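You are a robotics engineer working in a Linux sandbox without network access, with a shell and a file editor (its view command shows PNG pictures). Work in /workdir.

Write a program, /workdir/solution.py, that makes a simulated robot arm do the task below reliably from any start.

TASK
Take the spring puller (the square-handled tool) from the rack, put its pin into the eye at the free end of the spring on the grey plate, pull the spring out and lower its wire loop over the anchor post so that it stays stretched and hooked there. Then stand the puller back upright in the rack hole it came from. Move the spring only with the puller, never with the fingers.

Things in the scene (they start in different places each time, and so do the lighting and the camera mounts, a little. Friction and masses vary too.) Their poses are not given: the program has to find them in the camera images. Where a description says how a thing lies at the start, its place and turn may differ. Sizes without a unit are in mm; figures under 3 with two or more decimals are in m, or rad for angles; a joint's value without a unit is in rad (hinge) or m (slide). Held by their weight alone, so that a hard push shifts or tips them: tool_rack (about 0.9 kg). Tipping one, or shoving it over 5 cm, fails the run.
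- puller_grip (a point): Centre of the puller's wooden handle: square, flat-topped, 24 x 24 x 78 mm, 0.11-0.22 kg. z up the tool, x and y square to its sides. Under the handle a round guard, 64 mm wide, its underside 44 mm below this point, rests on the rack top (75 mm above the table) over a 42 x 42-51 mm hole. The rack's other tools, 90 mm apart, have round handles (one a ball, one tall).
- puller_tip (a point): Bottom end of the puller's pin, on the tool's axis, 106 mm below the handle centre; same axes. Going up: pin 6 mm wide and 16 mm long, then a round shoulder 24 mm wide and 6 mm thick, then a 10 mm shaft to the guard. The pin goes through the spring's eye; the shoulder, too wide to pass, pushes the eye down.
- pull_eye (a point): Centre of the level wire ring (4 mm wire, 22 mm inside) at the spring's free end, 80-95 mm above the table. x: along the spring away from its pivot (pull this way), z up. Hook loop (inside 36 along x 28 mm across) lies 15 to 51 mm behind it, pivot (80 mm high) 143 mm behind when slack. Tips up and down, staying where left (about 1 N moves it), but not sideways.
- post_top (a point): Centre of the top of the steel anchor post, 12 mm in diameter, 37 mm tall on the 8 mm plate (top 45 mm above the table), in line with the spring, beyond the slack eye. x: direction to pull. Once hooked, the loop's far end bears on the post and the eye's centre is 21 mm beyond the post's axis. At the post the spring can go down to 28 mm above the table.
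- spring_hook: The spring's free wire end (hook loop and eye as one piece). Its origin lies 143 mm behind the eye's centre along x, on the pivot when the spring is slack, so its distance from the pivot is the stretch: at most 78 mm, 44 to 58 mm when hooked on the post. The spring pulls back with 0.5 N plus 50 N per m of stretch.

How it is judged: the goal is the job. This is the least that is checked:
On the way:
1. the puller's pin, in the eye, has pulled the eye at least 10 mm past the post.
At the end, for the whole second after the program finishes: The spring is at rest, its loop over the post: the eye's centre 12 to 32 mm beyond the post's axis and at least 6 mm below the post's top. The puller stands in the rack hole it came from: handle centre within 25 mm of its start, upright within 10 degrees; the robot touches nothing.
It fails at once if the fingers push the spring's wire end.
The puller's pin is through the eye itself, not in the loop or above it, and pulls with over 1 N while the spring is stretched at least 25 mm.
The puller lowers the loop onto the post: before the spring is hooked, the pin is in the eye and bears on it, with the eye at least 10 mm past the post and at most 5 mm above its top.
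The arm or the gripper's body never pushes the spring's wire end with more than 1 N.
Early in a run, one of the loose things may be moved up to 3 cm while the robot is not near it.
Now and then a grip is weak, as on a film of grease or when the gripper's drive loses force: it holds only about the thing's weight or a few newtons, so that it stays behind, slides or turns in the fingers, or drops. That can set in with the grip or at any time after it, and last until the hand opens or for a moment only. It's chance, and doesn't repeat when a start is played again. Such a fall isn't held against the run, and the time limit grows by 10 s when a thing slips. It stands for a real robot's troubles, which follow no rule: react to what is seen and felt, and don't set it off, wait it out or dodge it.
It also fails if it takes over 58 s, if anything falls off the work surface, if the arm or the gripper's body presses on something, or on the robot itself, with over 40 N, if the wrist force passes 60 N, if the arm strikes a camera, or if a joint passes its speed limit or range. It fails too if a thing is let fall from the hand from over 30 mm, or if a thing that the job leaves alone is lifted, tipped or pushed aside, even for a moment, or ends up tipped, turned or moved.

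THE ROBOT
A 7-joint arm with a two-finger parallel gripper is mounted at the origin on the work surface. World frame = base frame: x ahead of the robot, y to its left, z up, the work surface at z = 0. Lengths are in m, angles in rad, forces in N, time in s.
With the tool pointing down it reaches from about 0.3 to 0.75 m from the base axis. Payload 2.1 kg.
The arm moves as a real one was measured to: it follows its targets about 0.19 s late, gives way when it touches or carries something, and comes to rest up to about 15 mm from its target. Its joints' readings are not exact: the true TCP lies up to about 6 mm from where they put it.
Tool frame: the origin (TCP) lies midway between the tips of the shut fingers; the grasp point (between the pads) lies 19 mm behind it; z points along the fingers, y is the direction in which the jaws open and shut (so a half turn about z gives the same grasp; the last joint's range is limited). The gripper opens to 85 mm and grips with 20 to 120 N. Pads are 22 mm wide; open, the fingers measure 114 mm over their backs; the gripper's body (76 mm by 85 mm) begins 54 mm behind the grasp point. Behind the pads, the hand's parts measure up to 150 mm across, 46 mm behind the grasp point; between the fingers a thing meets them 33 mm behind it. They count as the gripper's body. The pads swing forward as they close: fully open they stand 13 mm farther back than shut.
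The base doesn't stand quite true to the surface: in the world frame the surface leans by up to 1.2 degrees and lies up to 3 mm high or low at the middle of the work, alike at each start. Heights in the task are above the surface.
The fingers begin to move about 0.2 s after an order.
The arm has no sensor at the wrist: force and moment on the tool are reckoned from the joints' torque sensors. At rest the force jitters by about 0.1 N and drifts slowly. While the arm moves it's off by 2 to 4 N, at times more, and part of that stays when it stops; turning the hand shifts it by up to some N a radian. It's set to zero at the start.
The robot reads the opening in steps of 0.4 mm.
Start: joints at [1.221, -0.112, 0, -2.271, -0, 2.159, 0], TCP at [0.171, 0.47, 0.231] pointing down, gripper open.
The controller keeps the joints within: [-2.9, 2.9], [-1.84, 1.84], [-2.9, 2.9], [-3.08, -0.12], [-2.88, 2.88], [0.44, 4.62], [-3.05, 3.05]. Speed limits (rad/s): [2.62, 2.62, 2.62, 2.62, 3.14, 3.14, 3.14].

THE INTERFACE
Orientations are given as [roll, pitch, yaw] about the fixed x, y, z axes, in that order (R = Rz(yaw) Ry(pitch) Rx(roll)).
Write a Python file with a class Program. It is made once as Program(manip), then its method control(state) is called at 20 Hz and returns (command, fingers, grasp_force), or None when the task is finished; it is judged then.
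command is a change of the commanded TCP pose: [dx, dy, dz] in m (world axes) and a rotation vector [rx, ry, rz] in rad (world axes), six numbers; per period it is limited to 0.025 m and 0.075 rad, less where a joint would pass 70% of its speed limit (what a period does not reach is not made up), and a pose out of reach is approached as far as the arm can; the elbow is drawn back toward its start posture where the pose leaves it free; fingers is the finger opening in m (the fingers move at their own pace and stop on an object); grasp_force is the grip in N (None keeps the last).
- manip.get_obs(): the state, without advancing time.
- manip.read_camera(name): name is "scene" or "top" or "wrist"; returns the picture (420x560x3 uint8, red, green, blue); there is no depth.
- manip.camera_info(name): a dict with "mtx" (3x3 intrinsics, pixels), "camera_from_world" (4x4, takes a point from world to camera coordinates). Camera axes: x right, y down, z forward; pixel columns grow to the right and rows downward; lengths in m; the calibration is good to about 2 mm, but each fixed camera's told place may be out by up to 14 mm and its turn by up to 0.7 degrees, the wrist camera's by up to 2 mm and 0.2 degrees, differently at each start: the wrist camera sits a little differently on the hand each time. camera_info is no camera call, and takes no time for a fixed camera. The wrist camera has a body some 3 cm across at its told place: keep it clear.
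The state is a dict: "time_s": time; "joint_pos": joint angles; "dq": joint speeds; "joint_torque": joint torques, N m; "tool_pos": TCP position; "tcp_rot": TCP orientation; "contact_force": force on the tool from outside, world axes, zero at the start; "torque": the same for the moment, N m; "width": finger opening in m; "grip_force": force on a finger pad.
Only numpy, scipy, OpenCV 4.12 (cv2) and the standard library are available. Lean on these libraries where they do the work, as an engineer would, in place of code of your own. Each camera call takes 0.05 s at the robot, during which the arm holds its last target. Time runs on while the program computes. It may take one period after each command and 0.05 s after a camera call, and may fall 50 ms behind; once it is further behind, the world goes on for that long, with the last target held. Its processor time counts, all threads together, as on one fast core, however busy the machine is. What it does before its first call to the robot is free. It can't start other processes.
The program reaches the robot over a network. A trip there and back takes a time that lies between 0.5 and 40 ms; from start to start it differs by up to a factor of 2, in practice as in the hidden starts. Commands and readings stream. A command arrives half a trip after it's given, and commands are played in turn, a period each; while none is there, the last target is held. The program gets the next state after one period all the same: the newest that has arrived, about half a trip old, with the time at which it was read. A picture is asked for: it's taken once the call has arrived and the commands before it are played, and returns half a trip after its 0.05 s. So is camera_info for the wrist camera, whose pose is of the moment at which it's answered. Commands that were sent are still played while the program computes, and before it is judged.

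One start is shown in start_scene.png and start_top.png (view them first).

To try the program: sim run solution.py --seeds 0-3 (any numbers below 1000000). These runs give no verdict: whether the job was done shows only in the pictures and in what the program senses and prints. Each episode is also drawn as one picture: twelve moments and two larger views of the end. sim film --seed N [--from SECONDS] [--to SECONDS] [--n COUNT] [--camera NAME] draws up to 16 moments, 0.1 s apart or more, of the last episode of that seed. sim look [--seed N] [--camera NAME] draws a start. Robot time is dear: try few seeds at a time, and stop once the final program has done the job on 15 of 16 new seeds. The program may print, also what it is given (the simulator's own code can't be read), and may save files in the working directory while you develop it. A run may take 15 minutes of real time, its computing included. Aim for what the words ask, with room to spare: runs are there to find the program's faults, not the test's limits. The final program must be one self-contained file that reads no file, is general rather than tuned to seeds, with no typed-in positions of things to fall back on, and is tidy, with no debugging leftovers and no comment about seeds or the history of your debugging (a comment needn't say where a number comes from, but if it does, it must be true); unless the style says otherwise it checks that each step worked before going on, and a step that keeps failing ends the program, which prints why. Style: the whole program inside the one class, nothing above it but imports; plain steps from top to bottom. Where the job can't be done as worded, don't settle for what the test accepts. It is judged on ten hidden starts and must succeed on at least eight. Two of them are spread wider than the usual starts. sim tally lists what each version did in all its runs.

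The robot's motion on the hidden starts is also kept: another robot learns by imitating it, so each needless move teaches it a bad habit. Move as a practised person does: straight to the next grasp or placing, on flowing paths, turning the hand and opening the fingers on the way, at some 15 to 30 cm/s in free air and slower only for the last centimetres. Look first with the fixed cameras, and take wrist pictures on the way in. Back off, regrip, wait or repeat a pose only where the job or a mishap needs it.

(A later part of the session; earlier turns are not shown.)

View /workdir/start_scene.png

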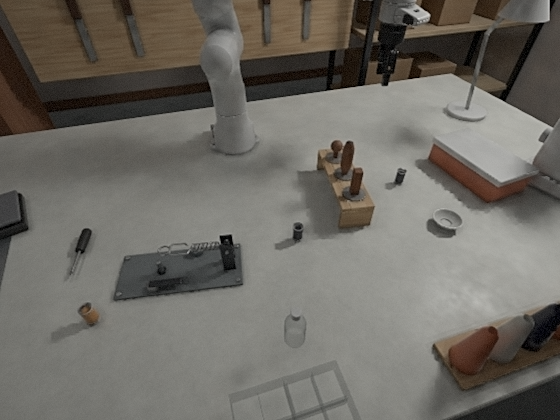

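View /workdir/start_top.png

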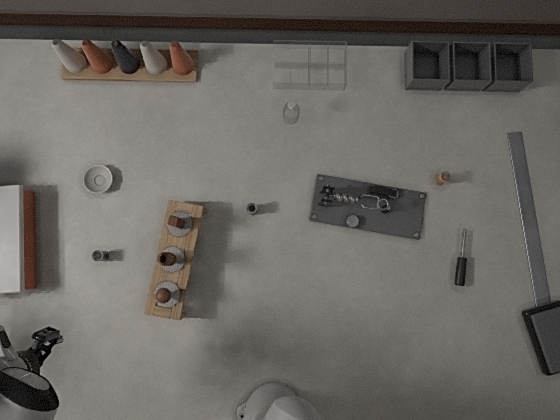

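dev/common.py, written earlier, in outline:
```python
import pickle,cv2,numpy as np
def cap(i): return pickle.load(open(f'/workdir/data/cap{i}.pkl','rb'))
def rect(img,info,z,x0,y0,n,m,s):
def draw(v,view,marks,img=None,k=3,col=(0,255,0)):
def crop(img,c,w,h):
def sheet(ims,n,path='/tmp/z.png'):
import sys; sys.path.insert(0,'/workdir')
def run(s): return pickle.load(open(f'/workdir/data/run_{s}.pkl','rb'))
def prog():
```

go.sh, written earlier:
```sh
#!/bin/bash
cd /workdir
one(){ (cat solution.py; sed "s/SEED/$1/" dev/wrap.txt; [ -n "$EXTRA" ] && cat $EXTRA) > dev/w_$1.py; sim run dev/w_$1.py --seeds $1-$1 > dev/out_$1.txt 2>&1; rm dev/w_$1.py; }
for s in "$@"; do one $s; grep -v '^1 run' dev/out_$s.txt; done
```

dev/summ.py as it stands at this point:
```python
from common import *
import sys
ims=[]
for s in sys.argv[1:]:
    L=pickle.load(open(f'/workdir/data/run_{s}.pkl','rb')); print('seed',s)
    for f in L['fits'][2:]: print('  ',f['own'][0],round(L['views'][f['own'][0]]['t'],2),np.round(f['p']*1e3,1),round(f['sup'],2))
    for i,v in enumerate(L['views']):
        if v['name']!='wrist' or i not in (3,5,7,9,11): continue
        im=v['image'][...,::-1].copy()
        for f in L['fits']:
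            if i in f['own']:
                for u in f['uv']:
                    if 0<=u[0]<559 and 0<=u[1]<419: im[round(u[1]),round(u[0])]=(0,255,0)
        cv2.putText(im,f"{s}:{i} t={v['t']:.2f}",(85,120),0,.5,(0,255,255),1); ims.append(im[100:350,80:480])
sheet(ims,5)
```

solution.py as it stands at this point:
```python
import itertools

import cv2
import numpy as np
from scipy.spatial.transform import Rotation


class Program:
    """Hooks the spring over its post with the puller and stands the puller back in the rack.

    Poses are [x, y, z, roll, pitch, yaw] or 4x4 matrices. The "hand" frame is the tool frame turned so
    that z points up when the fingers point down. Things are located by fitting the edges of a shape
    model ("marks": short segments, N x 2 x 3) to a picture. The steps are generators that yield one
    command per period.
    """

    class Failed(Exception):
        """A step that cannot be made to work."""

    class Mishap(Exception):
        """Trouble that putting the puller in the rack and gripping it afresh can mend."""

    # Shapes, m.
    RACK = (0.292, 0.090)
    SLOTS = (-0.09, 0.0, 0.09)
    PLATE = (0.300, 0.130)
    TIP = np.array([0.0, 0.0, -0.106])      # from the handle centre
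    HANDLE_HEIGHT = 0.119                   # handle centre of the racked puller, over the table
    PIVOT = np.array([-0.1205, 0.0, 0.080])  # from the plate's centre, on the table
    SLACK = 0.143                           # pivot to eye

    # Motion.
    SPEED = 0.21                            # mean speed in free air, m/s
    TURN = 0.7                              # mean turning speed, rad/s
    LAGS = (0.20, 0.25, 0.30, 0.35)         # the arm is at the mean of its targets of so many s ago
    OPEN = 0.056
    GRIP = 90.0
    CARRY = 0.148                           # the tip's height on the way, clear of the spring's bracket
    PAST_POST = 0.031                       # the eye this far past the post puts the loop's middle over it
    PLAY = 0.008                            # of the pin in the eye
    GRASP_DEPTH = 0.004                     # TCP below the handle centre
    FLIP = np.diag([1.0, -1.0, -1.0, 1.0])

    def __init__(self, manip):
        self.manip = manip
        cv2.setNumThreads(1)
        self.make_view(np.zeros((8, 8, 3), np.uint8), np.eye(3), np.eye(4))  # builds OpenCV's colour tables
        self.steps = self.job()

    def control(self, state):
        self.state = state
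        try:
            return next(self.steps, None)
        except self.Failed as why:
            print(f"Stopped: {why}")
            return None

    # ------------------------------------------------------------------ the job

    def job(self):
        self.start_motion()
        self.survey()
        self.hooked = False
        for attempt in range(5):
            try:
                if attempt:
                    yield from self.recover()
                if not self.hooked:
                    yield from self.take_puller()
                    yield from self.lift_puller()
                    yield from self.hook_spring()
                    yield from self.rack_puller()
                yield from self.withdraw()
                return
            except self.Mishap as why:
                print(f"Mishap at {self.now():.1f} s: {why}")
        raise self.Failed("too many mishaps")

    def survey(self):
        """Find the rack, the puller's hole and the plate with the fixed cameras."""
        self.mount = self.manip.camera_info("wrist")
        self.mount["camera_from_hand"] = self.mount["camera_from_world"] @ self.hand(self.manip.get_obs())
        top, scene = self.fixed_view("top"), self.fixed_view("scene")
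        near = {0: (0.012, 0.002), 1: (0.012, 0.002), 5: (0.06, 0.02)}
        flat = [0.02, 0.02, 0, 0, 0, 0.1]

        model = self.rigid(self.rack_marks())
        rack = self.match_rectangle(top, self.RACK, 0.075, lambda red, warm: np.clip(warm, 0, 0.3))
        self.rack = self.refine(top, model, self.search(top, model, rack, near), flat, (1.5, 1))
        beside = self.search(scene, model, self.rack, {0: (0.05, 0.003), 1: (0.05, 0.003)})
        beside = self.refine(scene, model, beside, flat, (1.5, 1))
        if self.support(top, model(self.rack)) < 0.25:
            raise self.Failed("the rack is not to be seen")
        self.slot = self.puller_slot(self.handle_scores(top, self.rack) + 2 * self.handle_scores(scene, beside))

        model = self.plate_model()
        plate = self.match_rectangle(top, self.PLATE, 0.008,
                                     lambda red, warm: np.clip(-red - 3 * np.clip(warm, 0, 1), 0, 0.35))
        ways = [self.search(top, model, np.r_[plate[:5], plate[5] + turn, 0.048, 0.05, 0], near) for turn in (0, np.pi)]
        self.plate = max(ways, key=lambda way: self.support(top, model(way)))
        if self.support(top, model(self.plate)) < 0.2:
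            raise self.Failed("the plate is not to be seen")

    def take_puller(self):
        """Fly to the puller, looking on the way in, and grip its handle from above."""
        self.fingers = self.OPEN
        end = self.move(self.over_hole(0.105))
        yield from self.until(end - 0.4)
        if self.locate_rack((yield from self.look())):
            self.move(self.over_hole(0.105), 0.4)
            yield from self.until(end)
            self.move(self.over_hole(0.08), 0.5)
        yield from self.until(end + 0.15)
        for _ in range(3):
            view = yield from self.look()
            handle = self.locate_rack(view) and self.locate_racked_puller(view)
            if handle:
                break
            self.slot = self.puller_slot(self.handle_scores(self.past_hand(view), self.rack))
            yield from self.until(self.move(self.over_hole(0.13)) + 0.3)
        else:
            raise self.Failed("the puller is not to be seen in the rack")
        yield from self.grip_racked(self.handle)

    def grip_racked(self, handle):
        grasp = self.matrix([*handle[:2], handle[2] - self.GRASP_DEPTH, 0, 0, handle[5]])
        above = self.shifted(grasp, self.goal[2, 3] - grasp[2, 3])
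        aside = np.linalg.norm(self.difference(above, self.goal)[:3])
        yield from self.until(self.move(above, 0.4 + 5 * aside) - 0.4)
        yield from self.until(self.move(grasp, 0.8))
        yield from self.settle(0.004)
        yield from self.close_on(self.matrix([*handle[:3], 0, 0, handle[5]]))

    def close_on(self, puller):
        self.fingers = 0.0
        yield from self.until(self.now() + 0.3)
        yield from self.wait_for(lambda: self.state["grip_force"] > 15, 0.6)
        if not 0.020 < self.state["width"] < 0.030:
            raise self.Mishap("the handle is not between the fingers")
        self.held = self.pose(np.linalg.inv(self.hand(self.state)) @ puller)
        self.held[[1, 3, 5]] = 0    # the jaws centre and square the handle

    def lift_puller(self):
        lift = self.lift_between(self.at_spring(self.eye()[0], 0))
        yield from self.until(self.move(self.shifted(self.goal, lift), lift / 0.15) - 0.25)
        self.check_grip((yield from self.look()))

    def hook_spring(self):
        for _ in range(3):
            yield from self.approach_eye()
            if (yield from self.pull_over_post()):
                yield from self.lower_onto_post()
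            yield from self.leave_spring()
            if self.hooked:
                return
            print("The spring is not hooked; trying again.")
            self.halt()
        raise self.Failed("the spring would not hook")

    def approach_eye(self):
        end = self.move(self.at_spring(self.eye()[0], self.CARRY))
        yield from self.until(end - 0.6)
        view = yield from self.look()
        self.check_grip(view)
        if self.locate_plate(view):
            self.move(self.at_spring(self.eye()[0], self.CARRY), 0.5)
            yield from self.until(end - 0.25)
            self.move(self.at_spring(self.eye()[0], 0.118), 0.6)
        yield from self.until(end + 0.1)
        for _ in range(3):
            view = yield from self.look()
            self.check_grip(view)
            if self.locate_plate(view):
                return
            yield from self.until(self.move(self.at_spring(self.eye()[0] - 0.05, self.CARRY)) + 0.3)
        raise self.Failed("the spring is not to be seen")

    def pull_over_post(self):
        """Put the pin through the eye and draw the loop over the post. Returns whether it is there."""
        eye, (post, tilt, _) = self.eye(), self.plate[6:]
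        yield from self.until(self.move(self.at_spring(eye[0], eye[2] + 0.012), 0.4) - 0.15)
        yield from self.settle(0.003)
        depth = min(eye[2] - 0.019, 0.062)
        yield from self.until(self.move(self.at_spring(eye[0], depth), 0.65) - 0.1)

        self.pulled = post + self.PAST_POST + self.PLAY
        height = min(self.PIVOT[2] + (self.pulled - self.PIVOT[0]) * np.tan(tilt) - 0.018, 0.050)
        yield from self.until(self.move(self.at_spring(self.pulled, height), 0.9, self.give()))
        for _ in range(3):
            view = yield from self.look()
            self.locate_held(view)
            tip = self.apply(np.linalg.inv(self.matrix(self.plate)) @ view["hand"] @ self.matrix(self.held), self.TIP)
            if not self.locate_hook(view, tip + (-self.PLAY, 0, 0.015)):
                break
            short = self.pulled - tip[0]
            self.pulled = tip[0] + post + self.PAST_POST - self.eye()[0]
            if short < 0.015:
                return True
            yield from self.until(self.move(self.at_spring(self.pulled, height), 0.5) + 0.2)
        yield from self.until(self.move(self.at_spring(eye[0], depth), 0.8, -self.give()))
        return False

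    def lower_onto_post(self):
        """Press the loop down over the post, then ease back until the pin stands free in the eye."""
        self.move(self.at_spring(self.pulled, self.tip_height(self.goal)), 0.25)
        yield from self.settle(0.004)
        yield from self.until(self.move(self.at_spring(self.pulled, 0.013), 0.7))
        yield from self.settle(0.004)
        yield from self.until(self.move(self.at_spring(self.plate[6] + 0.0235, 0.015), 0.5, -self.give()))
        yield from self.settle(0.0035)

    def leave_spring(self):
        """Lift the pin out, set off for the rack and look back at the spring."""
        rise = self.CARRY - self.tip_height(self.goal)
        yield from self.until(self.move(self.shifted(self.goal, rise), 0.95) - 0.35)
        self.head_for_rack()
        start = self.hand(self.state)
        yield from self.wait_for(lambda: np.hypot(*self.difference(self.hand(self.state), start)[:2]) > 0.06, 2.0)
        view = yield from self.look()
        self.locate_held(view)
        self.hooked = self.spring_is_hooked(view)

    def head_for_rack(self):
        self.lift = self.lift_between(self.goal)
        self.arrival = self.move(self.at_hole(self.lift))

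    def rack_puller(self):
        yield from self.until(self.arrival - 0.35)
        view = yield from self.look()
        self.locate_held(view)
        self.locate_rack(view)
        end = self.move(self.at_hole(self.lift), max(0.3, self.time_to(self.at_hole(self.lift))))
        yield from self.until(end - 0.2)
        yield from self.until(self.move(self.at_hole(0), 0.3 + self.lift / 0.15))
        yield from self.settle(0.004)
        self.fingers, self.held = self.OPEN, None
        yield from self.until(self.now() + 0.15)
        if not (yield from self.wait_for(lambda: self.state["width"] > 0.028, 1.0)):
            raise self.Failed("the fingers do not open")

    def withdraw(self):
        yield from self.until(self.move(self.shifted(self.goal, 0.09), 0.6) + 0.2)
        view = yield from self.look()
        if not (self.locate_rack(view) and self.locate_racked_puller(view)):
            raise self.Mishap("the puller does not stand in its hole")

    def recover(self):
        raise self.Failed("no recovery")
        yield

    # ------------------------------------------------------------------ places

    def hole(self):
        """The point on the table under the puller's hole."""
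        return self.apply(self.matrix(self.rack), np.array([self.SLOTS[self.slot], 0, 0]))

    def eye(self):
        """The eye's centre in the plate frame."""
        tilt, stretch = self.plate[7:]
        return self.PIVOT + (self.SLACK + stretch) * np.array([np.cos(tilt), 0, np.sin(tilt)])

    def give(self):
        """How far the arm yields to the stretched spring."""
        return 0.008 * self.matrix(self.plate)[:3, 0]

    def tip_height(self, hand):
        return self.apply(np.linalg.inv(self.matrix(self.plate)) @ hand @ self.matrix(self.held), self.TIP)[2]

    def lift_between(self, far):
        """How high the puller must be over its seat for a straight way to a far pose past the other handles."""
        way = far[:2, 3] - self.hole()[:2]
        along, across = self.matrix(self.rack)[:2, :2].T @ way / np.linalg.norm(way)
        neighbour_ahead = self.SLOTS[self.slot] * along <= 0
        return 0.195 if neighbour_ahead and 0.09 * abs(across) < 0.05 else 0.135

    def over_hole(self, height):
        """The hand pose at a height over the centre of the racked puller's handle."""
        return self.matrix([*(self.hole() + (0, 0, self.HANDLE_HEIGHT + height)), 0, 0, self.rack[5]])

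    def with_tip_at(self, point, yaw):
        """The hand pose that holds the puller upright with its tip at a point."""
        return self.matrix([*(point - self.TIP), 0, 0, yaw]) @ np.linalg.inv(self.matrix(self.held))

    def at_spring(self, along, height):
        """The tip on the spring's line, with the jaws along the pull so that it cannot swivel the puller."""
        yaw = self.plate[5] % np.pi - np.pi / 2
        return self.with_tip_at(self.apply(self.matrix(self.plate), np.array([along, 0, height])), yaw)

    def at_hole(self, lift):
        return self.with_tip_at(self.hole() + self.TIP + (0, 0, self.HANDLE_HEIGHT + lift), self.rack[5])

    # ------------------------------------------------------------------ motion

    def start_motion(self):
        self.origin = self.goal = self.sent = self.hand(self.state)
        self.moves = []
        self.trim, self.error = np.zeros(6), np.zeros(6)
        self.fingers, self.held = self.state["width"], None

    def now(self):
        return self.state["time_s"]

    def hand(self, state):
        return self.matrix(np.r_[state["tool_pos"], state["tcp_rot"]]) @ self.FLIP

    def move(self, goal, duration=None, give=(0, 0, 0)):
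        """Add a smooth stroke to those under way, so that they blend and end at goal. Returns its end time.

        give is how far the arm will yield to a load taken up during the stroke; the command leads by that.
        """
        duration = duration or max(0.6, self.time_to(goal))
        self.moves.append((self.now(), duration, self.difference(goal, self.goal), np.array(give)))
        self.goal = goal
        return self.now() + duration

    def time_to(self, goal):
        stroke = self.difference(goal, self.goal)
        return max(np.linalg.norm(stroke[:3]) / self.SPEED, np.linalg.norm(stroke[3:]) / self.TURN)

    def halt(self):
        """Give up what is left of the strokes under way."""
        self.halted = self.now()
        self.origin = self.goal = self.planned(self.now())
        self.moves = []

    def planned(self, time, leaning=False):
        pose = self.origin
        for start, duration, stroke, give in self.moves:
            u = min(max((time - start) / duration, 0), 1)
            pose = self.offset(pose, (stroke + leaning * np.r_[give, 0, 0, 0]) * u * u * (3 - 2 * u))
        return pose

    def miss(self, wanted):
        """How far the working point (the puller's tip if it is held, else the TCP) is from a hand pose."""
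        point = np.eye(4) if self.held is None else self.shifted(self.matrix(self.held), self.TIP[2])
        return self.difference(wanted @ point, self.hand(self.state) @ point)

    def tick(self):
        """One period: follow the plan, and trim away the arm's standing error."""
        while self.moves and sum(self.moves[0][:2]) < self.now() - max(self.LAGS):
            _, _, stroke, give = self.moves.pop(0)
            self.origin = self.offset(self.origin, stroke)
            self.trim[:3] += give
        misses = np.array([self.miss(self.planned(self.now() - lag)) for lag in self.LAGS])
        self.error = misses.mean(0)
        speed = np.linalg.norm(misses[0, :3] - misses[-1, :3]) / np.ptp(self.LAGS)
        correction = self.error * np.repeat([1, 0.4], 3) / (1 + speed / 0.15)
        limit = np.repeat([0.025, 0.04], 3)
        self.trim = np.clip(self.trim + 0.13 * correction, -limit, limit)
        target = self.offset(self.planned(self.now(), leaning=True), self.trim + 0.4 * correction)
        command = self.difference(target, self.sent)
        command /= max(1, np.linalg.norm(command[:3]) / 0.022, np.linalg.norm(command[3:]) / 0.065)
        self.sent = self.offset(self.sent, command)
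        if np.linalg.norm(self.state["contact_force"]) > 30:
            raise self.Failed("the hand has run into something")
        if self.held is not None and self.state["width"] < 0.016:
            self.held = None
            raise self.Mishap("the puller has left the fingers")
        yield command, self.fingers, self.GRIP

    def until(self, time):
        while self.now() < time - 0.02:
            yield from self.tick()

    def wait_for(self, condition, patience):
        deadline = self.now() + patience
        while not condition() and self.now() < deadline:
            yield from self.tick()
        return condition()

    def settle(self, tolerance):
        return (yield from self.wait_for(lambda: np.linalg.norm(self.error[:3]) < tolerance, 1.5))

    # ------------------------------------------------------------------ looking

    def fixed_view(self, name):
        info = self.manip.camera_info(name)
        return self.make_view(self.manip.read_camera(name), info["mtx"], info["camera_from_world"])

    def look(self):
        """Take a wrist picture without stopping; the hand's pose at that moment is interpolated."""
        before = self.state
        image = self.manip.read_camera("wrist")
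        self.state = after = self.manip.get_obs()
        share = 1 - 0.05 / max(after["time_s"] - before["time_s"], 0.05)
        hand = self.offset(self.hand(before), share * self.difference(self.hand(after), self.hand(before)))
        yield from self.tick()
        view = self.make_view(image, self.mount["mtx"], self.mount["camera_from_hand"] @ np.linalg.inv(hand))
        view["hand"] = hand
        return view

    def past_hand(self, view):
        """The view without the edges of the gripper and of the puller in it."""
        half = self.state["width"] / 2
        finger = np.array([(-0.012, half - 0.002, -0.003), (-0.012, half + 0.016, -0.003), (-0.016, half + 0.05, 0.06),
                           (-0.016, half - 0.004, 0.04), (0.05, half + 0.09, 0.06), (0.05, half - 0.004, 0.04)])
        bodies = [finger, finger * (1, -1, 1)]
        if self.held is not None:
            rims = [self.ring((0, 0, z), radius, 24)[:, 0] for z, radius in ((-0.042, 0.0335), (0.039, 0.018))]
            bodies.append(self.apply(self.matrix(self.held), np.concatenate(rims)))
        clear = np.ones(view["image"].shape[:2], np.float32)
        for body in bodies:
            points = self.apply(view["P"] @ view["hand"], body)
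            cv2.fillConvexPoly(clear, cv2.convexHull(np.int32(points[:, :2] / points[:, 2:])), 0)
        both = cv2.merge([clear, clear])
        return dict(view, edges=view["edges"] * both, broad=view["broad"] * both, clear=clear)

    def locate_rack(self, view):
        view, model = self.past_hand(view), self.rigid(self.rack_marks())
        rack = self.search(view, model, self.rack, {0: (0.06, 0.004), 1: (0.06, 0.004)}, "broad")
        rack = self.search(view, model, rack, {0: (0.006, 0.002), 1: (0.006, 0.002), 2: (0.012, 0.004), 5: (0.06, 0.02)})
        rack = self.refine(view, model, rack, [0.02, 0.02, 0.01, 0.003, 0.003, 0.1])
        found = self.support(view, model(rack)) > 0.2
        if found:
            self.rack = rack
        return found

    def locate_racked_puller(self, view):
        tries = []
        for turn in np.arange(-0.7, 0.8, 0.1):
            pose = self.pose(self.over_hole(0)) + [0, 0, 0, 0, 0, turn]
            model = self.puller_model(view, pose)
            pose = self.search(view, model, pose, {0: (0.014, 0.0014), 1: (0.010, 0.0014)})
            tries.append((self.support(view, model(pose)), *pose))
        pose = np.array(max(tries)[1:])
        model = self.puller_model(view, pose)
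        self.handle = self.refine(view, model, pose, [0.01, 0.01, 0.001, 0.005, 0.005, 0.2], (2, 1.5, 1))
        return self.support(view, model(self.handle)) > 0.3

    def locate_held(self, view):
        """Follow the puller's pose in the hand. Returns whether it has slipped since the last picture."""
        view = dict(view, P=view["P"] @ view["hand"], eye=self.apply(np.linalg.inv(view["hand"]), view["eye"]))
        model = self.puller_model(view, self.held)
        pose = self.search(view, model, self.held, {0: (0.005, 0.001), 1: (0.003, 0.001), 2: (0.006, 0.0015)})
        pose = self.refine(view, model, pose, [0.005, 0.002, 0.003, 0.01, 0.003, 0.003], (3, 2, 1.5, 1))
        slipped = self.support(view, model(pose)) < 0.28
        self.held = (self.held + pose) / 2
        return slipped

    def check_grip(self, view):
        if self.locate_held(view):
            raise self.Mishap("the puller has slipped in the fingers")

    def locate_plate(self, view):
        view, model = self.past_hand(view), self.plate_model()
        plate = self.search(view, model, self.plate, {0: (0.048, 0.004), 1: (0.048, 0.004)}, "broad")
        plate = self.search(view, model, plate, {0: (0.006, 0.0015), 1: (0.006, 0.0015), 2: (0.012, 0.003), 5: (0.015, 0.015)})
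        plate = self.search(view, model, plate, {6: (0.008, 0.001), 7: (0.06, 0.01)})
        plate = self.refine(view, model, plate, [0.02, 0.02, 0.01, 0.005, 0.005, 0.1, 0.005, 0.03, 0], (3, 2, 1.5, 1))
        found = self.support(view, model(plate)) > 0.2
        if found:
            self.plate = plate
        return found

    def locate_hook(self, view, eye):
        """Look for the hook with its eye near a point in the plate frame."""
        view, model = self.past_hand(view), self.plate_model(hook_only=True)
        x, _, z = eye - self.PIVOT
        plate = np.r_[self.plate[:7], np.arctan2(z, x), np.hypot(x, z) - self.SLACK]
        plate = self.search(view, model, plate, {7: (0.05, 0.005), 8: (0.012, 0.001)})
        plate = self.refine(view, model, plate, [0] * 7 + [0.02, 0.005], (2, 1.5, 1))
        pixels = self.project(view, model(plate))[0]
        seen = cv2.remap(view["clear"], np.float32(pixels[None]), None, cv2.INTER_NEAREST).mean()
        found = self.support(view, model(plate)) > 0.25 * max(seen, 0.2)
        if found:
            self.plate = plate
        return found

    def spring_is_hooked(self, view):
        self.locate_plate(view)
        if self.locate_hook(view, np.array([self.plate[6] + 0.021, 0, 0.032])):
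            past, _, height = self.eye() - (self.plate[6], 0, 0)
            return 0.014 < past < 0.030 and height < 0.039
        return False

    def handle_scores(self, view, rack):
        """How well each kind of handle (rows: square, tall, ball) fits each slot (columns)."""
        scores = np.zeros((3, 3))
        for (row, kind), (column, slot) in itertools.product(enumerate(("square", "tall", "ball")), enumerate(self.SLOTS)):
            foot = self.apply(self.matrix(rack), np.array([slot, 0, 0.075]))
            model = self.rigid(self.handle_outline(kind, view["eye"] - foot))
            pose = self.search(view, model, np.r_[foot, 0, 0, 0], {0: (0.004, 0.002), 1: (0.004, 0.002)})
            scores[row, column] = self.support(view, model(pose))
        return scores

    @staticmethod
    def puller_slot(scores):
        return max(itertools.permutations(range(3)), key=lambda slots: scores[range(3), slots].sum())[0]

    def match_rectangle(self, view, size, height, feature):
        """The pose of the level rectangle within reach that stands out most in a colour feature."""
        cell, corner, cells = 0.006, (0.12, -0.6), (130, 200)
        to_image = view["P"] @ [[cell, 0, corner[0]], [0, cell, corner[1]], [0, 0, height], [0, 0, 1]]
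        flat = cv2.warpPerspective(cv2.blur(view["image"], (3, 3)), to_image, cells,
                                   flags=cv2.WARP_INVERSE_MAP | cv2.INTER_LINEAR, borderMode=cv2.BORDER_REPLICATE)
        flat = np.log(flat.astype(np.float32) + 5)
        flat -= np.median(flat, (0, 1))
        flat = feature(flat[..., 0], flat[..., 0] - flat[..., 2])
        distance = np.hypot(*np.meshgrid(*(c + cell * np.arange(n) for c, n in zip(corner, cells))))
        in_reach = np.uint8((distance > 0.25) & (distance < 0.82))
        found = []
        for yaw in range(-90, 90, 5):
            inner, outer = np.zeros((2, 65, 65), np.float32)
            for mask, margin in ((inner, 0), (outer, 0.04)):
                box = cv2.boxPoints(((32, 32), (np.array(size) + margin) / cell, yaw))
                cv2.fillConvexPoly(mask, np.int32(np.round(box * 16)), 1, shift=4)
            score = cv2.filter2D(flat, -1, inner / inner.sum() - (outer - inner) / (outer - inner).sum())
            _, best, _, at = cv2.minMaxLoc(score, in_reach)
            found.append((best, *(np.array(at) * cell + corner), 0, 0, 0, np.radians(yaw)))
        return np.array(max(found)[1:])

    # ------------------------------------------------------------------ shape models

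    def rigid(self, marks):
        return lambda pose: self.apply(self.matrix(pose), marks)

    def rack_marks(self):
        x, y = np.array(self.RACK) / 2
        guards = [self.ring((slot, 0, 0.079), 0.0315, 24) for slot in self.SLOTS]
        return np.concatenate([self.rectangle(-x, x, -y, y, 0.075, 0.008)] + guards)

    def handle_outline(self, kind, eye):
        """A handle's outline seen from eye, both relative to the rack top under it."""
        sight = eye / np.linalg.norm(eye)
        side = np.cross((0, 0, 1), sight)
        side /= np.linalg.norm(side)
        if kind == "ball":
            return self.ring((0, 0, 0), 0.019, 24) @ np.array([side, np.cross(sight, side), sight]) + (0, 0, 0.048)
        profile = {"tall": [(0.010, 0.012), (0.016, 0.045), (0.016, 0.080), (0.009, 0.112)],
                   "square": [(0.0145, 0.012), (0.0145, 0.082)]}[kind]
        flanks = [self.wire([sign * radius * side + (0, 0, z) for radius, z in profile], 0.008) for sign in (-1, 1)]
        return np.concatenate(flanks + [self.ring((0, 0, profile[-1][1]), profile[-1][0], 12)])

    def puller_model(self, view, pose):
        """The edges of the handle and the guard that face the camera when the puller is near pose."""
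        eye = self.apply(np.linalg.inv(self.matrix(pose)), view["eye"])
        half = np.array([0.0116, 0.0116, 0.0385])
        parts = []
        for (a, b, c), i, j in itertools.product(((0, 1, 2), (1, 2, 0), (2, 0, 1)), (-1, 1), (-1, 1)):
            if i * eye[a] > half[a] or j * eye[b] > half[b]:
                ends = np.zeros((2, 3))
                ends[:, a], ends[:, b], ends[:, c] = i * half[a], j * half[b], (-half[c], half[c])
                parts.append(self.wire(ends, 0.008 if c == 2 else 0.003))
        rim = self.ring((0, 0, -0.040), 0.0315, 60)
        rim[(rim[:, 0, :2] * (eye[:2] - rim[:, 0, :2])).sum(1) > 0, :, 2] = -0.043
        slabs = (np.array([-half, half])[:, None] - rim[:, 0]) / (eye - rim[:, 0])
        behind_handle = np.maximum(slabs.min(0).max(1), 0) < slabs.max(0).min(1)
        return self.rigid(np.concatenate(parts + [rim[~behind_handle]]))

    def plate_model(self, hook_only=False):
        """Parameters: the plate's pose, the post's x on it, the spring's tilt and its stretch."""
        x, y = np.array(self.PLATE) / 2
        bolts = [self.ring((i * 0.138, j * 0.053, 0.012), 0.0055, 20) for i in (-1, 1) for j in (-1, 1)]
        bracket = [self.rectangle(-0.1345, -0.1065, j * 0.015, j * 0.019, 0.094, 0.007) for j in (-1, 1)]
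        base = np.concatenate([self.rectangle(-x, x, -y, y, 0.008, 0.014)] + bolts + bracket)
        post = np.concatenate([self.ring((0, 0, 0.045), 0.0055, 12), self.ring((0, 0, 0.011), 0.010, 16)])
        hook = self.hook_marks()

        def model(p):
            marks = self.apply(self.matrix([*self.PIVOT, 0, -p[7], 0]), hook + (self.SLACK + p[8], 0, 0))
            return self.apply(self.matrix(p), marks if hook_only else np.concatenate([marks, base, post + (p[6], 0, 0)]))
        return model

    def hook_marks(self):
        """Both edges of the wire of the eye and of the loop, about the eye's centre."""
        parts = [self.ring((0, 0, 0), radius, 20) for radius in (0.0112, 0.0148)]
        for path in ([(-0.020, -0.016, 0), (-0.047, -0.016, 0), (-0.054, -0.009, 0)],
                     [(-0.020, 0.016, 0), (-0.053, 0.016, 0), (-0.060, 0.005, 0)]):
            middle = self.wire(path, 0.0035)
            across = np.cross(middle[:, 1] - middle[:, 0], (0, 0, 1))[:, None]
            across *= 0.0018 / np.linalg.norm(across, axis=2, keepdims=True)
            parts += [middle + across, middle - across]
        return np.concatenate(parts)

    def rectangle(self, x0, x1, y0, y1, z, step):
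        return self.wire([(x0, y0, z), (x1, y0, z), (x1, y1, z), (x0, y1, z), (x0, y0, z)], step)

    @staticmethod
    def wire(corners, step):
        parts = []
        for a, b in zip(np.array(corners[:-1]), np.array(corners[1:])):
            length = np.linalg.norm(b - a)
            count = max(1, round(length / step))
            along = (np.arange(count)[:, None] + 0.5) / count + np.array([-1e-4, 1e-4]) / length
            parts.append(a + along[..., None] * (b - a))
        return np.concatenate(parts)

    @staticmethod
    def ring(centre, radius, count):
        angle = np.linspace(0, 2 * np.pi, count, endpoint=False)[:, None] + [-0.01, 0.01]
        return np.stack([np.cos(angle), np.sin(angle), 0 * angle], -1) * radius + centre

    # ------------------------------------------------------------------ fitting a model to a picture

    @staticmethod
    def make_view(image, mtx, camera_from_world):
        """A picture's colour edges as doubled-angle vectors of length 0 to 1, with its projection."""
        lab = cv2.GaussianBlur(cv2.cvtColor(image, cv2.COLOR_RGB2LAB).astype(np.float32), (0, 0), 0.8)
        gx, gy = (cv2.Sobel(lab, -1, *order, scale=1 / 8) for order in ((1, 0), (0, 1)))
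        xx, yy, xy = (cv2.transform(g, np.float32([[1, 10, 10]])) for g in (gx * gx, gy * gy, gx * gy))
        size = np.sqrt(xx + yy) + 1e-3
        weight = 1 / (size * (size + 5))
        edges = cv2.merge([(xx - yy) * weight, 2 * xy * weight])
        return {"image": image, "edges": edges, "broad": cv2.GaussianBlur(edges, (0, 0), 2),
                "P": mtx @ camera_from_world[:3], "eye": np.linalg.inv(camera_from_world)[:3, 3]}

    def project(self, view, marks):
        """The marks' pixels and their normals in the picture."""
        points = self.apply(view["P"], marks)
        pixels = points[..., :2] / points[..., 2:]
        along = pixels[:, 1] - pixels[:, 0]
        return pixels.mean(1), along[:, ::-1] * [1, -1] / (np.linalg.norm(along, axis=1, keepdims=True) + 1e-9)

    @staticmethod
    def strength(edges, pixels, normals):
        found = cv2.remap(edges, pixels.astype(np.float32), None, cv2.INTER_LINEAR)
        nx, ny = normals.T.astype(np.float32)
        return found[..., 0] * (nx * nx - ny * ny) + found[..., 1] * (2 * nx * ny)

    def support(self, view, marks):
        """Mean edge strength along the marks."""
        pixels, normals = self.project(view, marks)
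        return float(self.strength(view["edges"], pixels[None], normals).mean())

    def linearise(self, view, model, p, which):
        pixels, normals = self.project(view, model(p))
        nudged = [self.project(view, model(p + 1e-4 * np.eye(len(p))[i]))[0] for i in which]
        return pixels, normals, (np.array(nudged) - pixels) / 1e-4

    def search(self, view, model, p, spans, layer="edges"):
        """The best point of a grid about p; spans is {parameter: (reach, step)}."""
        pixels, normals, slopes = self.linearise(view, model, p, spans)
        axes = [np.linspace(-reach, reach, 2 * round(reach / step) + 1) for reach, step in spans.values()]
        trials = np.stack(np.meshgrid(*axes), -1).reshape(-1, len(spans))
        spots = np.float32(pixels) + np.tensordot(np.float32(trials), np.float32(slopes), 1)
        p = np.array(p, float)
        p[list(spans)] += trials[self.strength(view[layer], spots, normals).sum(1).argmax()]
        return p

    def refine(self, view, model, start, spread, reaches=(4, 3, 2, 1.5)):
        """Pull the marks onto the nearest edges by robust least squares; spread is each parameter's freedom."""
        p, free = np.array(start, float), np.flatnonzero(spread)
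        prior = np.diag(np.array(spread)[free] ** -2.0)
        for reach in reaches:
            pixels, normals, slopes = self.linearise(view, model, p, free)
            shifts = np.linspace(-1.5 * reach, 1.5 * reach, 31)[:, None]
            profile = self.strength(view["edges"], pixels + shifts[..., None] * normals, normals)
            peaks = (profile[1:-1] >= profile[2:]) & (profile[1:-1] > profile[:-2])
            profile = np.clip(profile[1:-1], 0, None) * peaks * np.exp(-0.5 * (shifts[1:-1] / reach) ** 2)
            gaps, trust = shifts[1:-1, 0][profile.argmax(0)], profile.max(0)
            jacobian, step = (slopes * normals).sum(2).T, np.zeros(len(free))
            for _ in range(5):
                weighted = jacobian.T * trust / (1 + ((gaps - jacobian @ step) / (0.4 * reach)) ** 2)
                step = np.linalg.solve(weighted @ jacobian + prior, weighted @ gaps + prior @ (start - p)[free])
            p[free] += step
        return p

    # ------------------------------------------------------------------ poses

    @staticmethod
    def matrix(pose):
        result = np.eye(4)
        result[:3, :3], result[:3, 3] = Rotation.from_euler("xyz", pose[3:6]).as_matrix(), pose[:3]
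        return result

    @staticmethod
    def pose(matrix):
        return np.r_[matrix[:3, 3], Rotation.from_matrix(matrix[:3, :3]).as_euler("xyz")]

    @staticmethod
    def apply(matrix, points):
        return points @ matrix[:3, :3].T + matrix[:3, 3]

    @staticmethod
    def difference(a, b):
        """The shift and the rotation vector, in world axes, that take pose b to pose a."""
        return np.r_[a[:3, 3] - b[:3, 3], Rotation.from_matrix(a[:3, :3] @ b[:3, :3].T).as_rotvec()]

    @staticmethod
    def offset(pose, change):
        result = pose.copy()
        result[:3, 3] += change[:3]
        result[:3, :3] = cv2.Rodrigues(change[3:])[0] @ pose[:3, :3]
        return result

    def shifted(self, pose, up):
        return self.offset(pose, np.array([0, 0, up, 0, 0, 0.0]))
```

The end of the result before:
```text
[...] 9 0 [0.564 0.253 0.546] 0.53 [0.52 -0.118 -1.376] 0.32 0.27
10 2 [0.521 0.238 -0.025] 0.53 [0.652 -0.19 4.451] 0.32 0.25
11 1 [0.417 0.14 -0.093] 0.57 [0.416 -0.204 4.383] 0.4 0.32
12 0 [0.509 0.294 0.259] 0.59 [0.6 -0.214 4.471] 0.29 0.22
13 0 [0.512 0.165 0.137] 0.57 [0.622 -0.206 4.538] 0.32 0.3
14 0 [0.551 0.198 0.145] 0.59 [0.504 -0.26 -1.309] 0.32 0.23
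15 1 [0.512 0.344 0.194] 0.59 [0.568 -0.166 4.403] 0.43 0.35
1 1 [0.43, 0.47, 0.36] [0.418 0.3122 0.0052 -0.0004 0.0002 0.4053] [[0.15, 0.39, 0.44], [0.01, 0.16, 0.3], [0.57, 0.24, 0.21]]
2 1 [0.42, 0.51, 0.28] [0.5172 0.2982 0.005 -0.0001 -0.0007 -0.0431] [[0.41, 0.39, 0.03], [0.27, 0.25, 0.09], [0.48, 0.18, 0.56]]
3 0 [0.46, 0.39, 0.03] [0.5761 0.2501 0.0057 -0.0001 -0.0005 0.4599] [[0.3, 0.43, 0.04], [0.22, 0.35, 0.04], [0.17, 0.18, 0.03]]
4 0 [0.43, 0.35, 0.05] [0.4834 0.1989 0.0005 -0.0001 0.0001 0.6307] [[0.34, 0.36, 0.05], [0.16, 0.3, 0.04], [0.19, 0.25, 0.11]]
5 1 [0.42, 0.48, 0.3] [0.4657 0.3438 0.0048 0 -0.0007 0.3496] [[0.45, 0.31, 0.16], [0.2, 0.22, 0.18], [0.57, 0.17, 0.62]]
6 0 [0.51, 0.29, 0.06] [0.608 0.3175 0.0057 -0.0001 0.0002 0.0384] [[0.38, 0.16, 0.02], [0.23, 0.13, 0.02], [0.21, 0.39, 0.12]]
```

```bash
cd /workdir; cat > dev/ed.py <<'E'
class Ed:
    def __init__(s): s.s=open('/workdir/solution.py').read()
    def rep(s,a,b):
        assert s.s.count(a)==1,(a,s.s.count(a)); s.s=s.s.replace(a,b)
    def between(s,a,b,new):
        i=s.s.index(a); j=s.s.index(b,i); s.s=s.s[:i]+new+s.s[j:]
    def save(s): open('/workdir/solution.py','w').write(s.s)
E
cd dev; python3 - <<'E'
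from ed import Ed
e=Ed()
e.between("        ways = [self.search(top","        if self.support(top, model(self.plate))",'''        ways = [np.r_[plate[:5], plate[5] + turn, 0.048, 0.05, 0] for turn in (0, np.pi)]
        self.plate = self.search(top, model, min(ways, key=lambda way: self.bracket_brightness(top, way)), near)
''')
e.rep('''    @staticmethod
    def puller_slot(scores):
        return max(itertools.permutations(range(3)), key=lambda slots: scores[range(3), slots].sum())[0]
''','''    def bracket_brightness(self, view, plate):
        """How bright the picture is where the black bracket of the spring's pivot would be."""
        inside = np.array(list(itertools.product((-0.008, 0, 0.008), (-0.017, 0, 0.017), (-0.03, -0.01, 0.01))))
        points = self.apply(view["P"] @ self.matrix(plate), self.PIVOT + inside)
        return cv2.remap(view["image"], np.float32([points[:, :2] / points[:, 2:]]), None, cv2.INTER_LINEAR).mean()
''')
e.rep('''        self.slot = self.puller_slot(self.handle_scores(top, self.rack) + 2 * self.handle_scores(scene, beside))
''','''        scores = self.handle_scores(top, self.rack) + 2 * self.handle_scores(scene, beside)
        self.slot = max(itertools.permutations(range(3)), key=lambda slots: scores[range(3), slots].sum())[0]
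''')
e.rep('''            handle = self.locate_rack(view) and self.locate_racked_puller(view)
            if handle:
                break
            self.slot = self.puller_slot(self.handle_scores(self.past_hand(view), self.rack))
''','''            if self.locate_rack(view) and self.locate_racked_puller(view):
                break
''')
e.save()
E
python3 - <<'E'
exec(open('t10.py').read().split("for i in")[0])
for i in range(16):
    g.manip=M(cap(i)); g.survey(); top=g.fixed_view('top')
    print(i,np.round(g.plate[[0,1,5]],3),round(g.support(top,g.plate_model()(g.plate)),2),[round(g.bracket_brightness(top,g.plate+[0,0,0,0,0,a,0,0,0])) for a in (0,np.pi)])
E
cat > summ.py <<'E'
from common import *
ims=[]
for s in sys.argv[1:]:
    L=run(s); print('seed',s); last=-1
    for f in L['fits'][2:]:
        i=f['own'][0]; p=f['p']*1e3
        if len(p)==9:
            r=143+p[8]; txt=f"plate {p[0]:.0f} {p[1]:.0f} z{p[2]:.1f} post{p[6]:.1f} past{-120.5+r*np.cos(p[7]/1e3)-p[6]:.1f} h{80+r*np.sin(p[7]/1e3):.1f}"
        elif abs(p[0])<60: txt=f"held {p[0]:.1f} {p[1]:.1f} {p[2]:.1f} r{p[3]:.0f} p{p[4]:.0f}"
        else: txt=f"{p[0]:.0f} {p[1]:.0f} z{p[2]:.1f} yaw{p[5]:.0f}"
        print(('\n' if last>=0 else '')+f"  {i} t{L['views'][i]['t']:.1f} " if i!=last else ' | ',txt,f"({f['sup']:.2f})",end=''); last=i
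    print()
    for i in (3,6,7,8,10):
        if i>=len(L['views']): ims.append(np.zeros((250,400,3),'u1')); continue
        v=L['views'][i]; im=v['image'][...,::-1].copy()
        for f in L['fits']:
            if i in f['own']:
                for u in f['uv']:
                    if 0<=u[0]<559 and 0<=u[1]<419: im[round(u[1]),round(u[0])]=(0,255,0)
        cv2.putText(im,f"{s}:{i} t={v['t']:.2f}",(85,120),0,.5,(0,255,255),1); ims.append(im[100:350,80:480])
sheet(ims,5)
E
./go.sh 7 8 9 10 11 12 | grep -v drawn; python3 summ.py 7 8 9 10 11 12
```

View /tmp/z.png

```text
0 [0.442 -0.216 4.363] 0.32 [61, 94]
1 [0.444 -0.032 -1.262] 0.38 [66, 82]
2 [0.588 -0.204 4.431] 0.32 [38, 68]
3 [0.488 -0.216 -1.504] 0.3 [53, 75]
4 [0.58 -0.078 4.411] 0.31 [50, 81]
5 [0.666 -0.12 4.558] 0.32 [38, 73]
6 [0.468 -0.096 4.625] 0.33 [45, 67]
7 [0.618 -0.16 4.518] 0.31 [37, 76]
8 [0.534 -0.228 -1.376] 0.46 [40, 64]
9 [0.52 -0.118 -1.376] 0.32 [41, 79]
10 [0.652 -0.19 4.451] 0.32 [42, 70]
11 [0.416 -0.204 4.383] 0.4 [52, 71]
12 [0.6 -0.214 4.471] 0.29 [42, 90]
13 [0.622 -0.206 4.538] 0.32 [58, 77]
14 [0.504 -0.26 -1.309] 0.32 [31, 75]
15 [0.568 -0.166 4.403] 0.43 [64, 79]
seed 7: ran (16.6 s, 0.08 s of it while the program computed)
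  peaks (forces smoothed over 0.04 s; joint_speed as a share of its limit): {'wrist_N': 6.08, 'joint_speed': 0.24}
seed 8: ran (18.04 s, 0.07 s of it while the program computed)
  peaks (forces smoothed over 0.04 s; joint_speed as a share of its limit): {'wrist_N': 13.9, 'joint_speed': 0.21}
seed 9: ran (16.62 s, 0.17 s of it while the program computed)
  peaks (forces smoothed over 0.04 s; joint_speed as a share of its limit): {'wrist_N': 9.37, 'joint_speed': 0.18}
seed 10: ran (17.15 s, 0.13 s of it while the program computed)
  peaks (forces smoothed over 0.04 s; joint_speed as a share of its limit): {'wrist_N': 4.2, 'joint_speed': 0.36}
seed 11: ran (16.28 s, 0.06 s of it while the program computed)
  peaks (forces smoothed over 0.04 s; joint_speed as a share of its limit): {'wrist_N': 5.23, 'joint_speed': 0.29}
seed 12: ran (17.04 s, 0.07 s of it while the program computed)
  peaks (forces smoothed over 0.04 s; joint_speed as a share of its limit): {'wrist_N': 5.9, 'joint_speed': 0.22}
seed 7
  2 t2.0  474 177 z4.6 yaw-332 (0.46)
  3 t2.5  474 177 z1.6 yaw-331 (0.40) |  558 145 z120.8 yaw-259 (0.49)
  4 t4.5  held -0.7 -0.6 6.1 r-2 p-6 (0.42)
  5 t5.7  held 0.4 -0.2 4.8 r-2 p-6 (0.38) |  plate 618 -164 z5.0 post42.6 past-20.3 h88.5 (0.28)
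  6 t6.3  held 0.9 0.3 4.1 r-4 p-6 (0.40) |  plate 617 -163 z4.0 post44.9 past-22.5 h85.0 (0.34)
  7 t8.5  held -0.5 -0.7 5.8 r-2 p-6 (0.35) |  plate 617 -163 z4.0 post44.9 past19.1 h71.9 (0.18)
  8 t11.8  held 0.7 0.2 4.3 r-3 p-6 (0.40) |  plate 618 -164 z3.7 post44.6 past18.1 h56.2 (0.34) |  plate 618 -164 z3.7 post44.6 past21.1 h32.4 (0.32)
  9 t12.5  held -0.5 -0.5 5.8 r-4 p-6 (0.41) |  474 176 z-0.1 yaw-327 (0.29)
  10 t15.1  473 177 z1.7 yaw-332 (0.35) |  559 146 z120.9 yaw-305 (0.52)
seed 8
  2 t1.3  519 262 z0.7 yaw34 (0.11)
  3 t1.8  516 265 z2.2 yaw45 (0.28) |  426 258 z121.0 yaw165 (0.49)
  4 t3.8  held -2.6 -0.9 9.8 r7 p-1 (0.44)
  5 t5.9  held -2.8 -0.9 8.5 r9 p-1 (0.39) |  plate 535 -226 z2.9 post49.4 past-27.1 h88.2 (0.46)
  6 t6.5  held -2.9 -0.9 8.5 r9 p-1 (0.37) |  plate 534 -225 z3.5 post50.0 past-27.6 h85.7 (0.47)
  7 t8.6  held -2.9 -0.7 8.8 r14 p-1 (0.36) |  plate 534 -225 z3.5 post50.0 past18.4 h72.8 (0.30)
  8 t12.5  held -2.6 -0.7 8.6 r13 p-2 (0.35) |  plate 534 -225 z3.7 post49.5 past18.1 h61.4 (0.44) |  plate 534 -225 z3.7 post49.5 past21.7 h31.4 (0.49)
  9 t14.0  held -2.8 -0.9 15.1 r10 p-2 (0.40) |  516 266 z1.2 yaw46 (0.17)
  10 t16.5  516 264 z3.9 yaw44 (0.31) |  428 261 z122.9 yaw50 (0.48)
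seed 9
  2 t1.6  554 244 z5.8 yaw543 (0.17)
  3 t2.1  552 244 z8.5 yaw549 (0.32) |  477 197 z127.4 yaw412 (0.45)
  4 t4.2  held 1.1 0.7 1.3 r-3 p-10 (0.39)
  5 t5.4  held 0.8 0.7 2.4 r-6 p-10 (0.36) |  plate 507 -129 z3.5 post42.6 past-20.6 h92.0 (0.42)
  6 t6.0  held 0.7 0.7 2.1 r-3 p-10 (0.35) |  plate 506 -128 z2.9 post48.5 past-26.6 h93.5 (0.41)
  7 t8.1  held 0.4 0.6 2.6 r-4 p-10 (0.34) |  plate 506 -128 z2.9 post48.5 past16.2 h69.4 (0.18)
  8 t11.5  held 0.7 0.8 2.6 r-4 p-10 (0.32) |  plate 505 -128 z4.2 post48.2 past15.2 h55.9 (0.36) |  plate 505 -128 z4.2 post48.2 past20.7 h30.5 (0.42)
  9 t12.3  held 1.1 0.7 1.4 r-6 p-10 (0.41) |  538 241 z3.1 yaw522 (0.11)
  10 t15.1  558 252 z5.1 yaw521 (0.29) |  475 197 z124.1 yaw561 (0.46)
seed 10
  2 t2.0  524 232 z4.2 yaw-14 (0.44)
  3 t2.5  525 231 z2.3 yaw-20 (0.39) |  613 232 z121.3 yaw-445 (0.53)
  4 t4.5  held -0.8 -1.5 6.1 r3 p-6 (0.45)
  5 t6.2  held -0.2 0.5 5.5 r-1 p-6 (0.40) |  plate 656 -202 z4.4 post45.6 past-23.2 h87.0 (0.23)
  6 t6.9  held -0.6 -1.3 8.1 r3 p-7 (0.35) |  plate 656 -202 z2.7 post46.8 past-24.3 h80.7 (0.35)
  7 t9.2  held -0.5 -1.4 5.9 r1 p-7 (0.33) |  plate 656 -202 z2.7 post46.8 past18.9 h69.8 (0.19)
  8 t11.9  held -0.0 -1.2 5.2 r-1 p-7 (0.38) |  plate 656 -202 z3.2 post46.0 past18.6 h57.0 (0.36) |  plate 656 -202 z3.2 post46.0 past21.5 h32.1 (0.32)
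  9 t13.1  held -1.3 -1.6 6.7 r6 p-7 (0.48) |  526 228 z0.9 yaw-19 (0.35)
  10 t15.6  525 231 z2.1 yaw-20 (0.33) |  616 224 z121.2 yaw13 (0.55)
seed 11
  2 t1.6  438 139 z6.1 yaw-96 (0.26)
  3 t2.1  439 138 z3.4 yaw-97 (0.43) |  440 141 z122.5 yaw205 (0.52)
  4 t4.1  held -2.1 0.2 2.2 r-0 p-6 (0.43)
  5 t5.4  held -2.0 0.2 2.6 r3 p-6 (0.41) |  plate 432 -210 z3.9 post42.3 past-20.0 h87.4 (0.36)
  6 t6.1  held -1.4 0.4 1.8 r3 p-6 (0.39) |  plate 432 -209 z1.2 post44.2 past-21.7 h80.8 (0.37)
  7 t8.1  held -1.4 0.4 1.8 r4 p-6 (0.39) |  plate 432 -209 z1.2 post44.2 past16.8 h71.9 (0.28)
  8 t11.3  held -3.3 0.4 4.3 r5 p-6 (0.42) |  plate 432 -206 z1.7 post43.1 past16.7 h56.9 (0.38) |  plate 432 -206 z1.7 post43.1 past21.4 h30.5 (0.36)
  9 t12.2  held -0.9 0.4 1.1 r2 p-6 (0.44) |  437 139 z3.1 yaw-94 (0.30)
  10 t14.7  438 138 z3.3 yaw-97 (0.41) |  434 139 z122.0 yaw-91 (0.53)
seed 12
  2 t1.1  511 282 z9.4 yaw257 (0.23)
  3 t1.7  510 283 z4.4 yaw268 (0.36) |  424 258 z123.6 yaw112 (0.55)
  4 t3.7  held -0.1 0.2 4.5 r4 p-1 (0.41)
  5 t5.7  held -0.8 1.0 4.4 r-0 p-1 (0.38) |  plate 603 -233 z2.3 post47.0 past-24.9 h90.6 (0.29)
  6 t6.4  held 0.4 0.6 3.4 r-3 p-1 (0.41) |  plate 600 -230 z3.5 post45.5 past-23.5 h91.6 (0.41)
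  7 t8.6  held -0.8 0.5 4.8 r-2 p-1 (0.40) |  plate 600 -230 z3.5 post45.5 past17.5 h73.5 (0.21)
  8 t11.4  held 0.3 0.6 2.9 r-1 p-1 (0.39) |  plate 601 -232 z3.4 post44.3 past18.3 h66.0 (0.32) |  plate 601 -232 z3.4 post44.3 past21.7 h32.3 (0.31)
  9 t13.0  held -0.3 0.1 4.8 r-1 p-2 (0.41) |  511 281 z4.0 yaw266 (0.15)
  10 t15.5  510 282 z3.4 yaw267 (0.39) |  422 258 z122.9 yaw238 (0.57)
```

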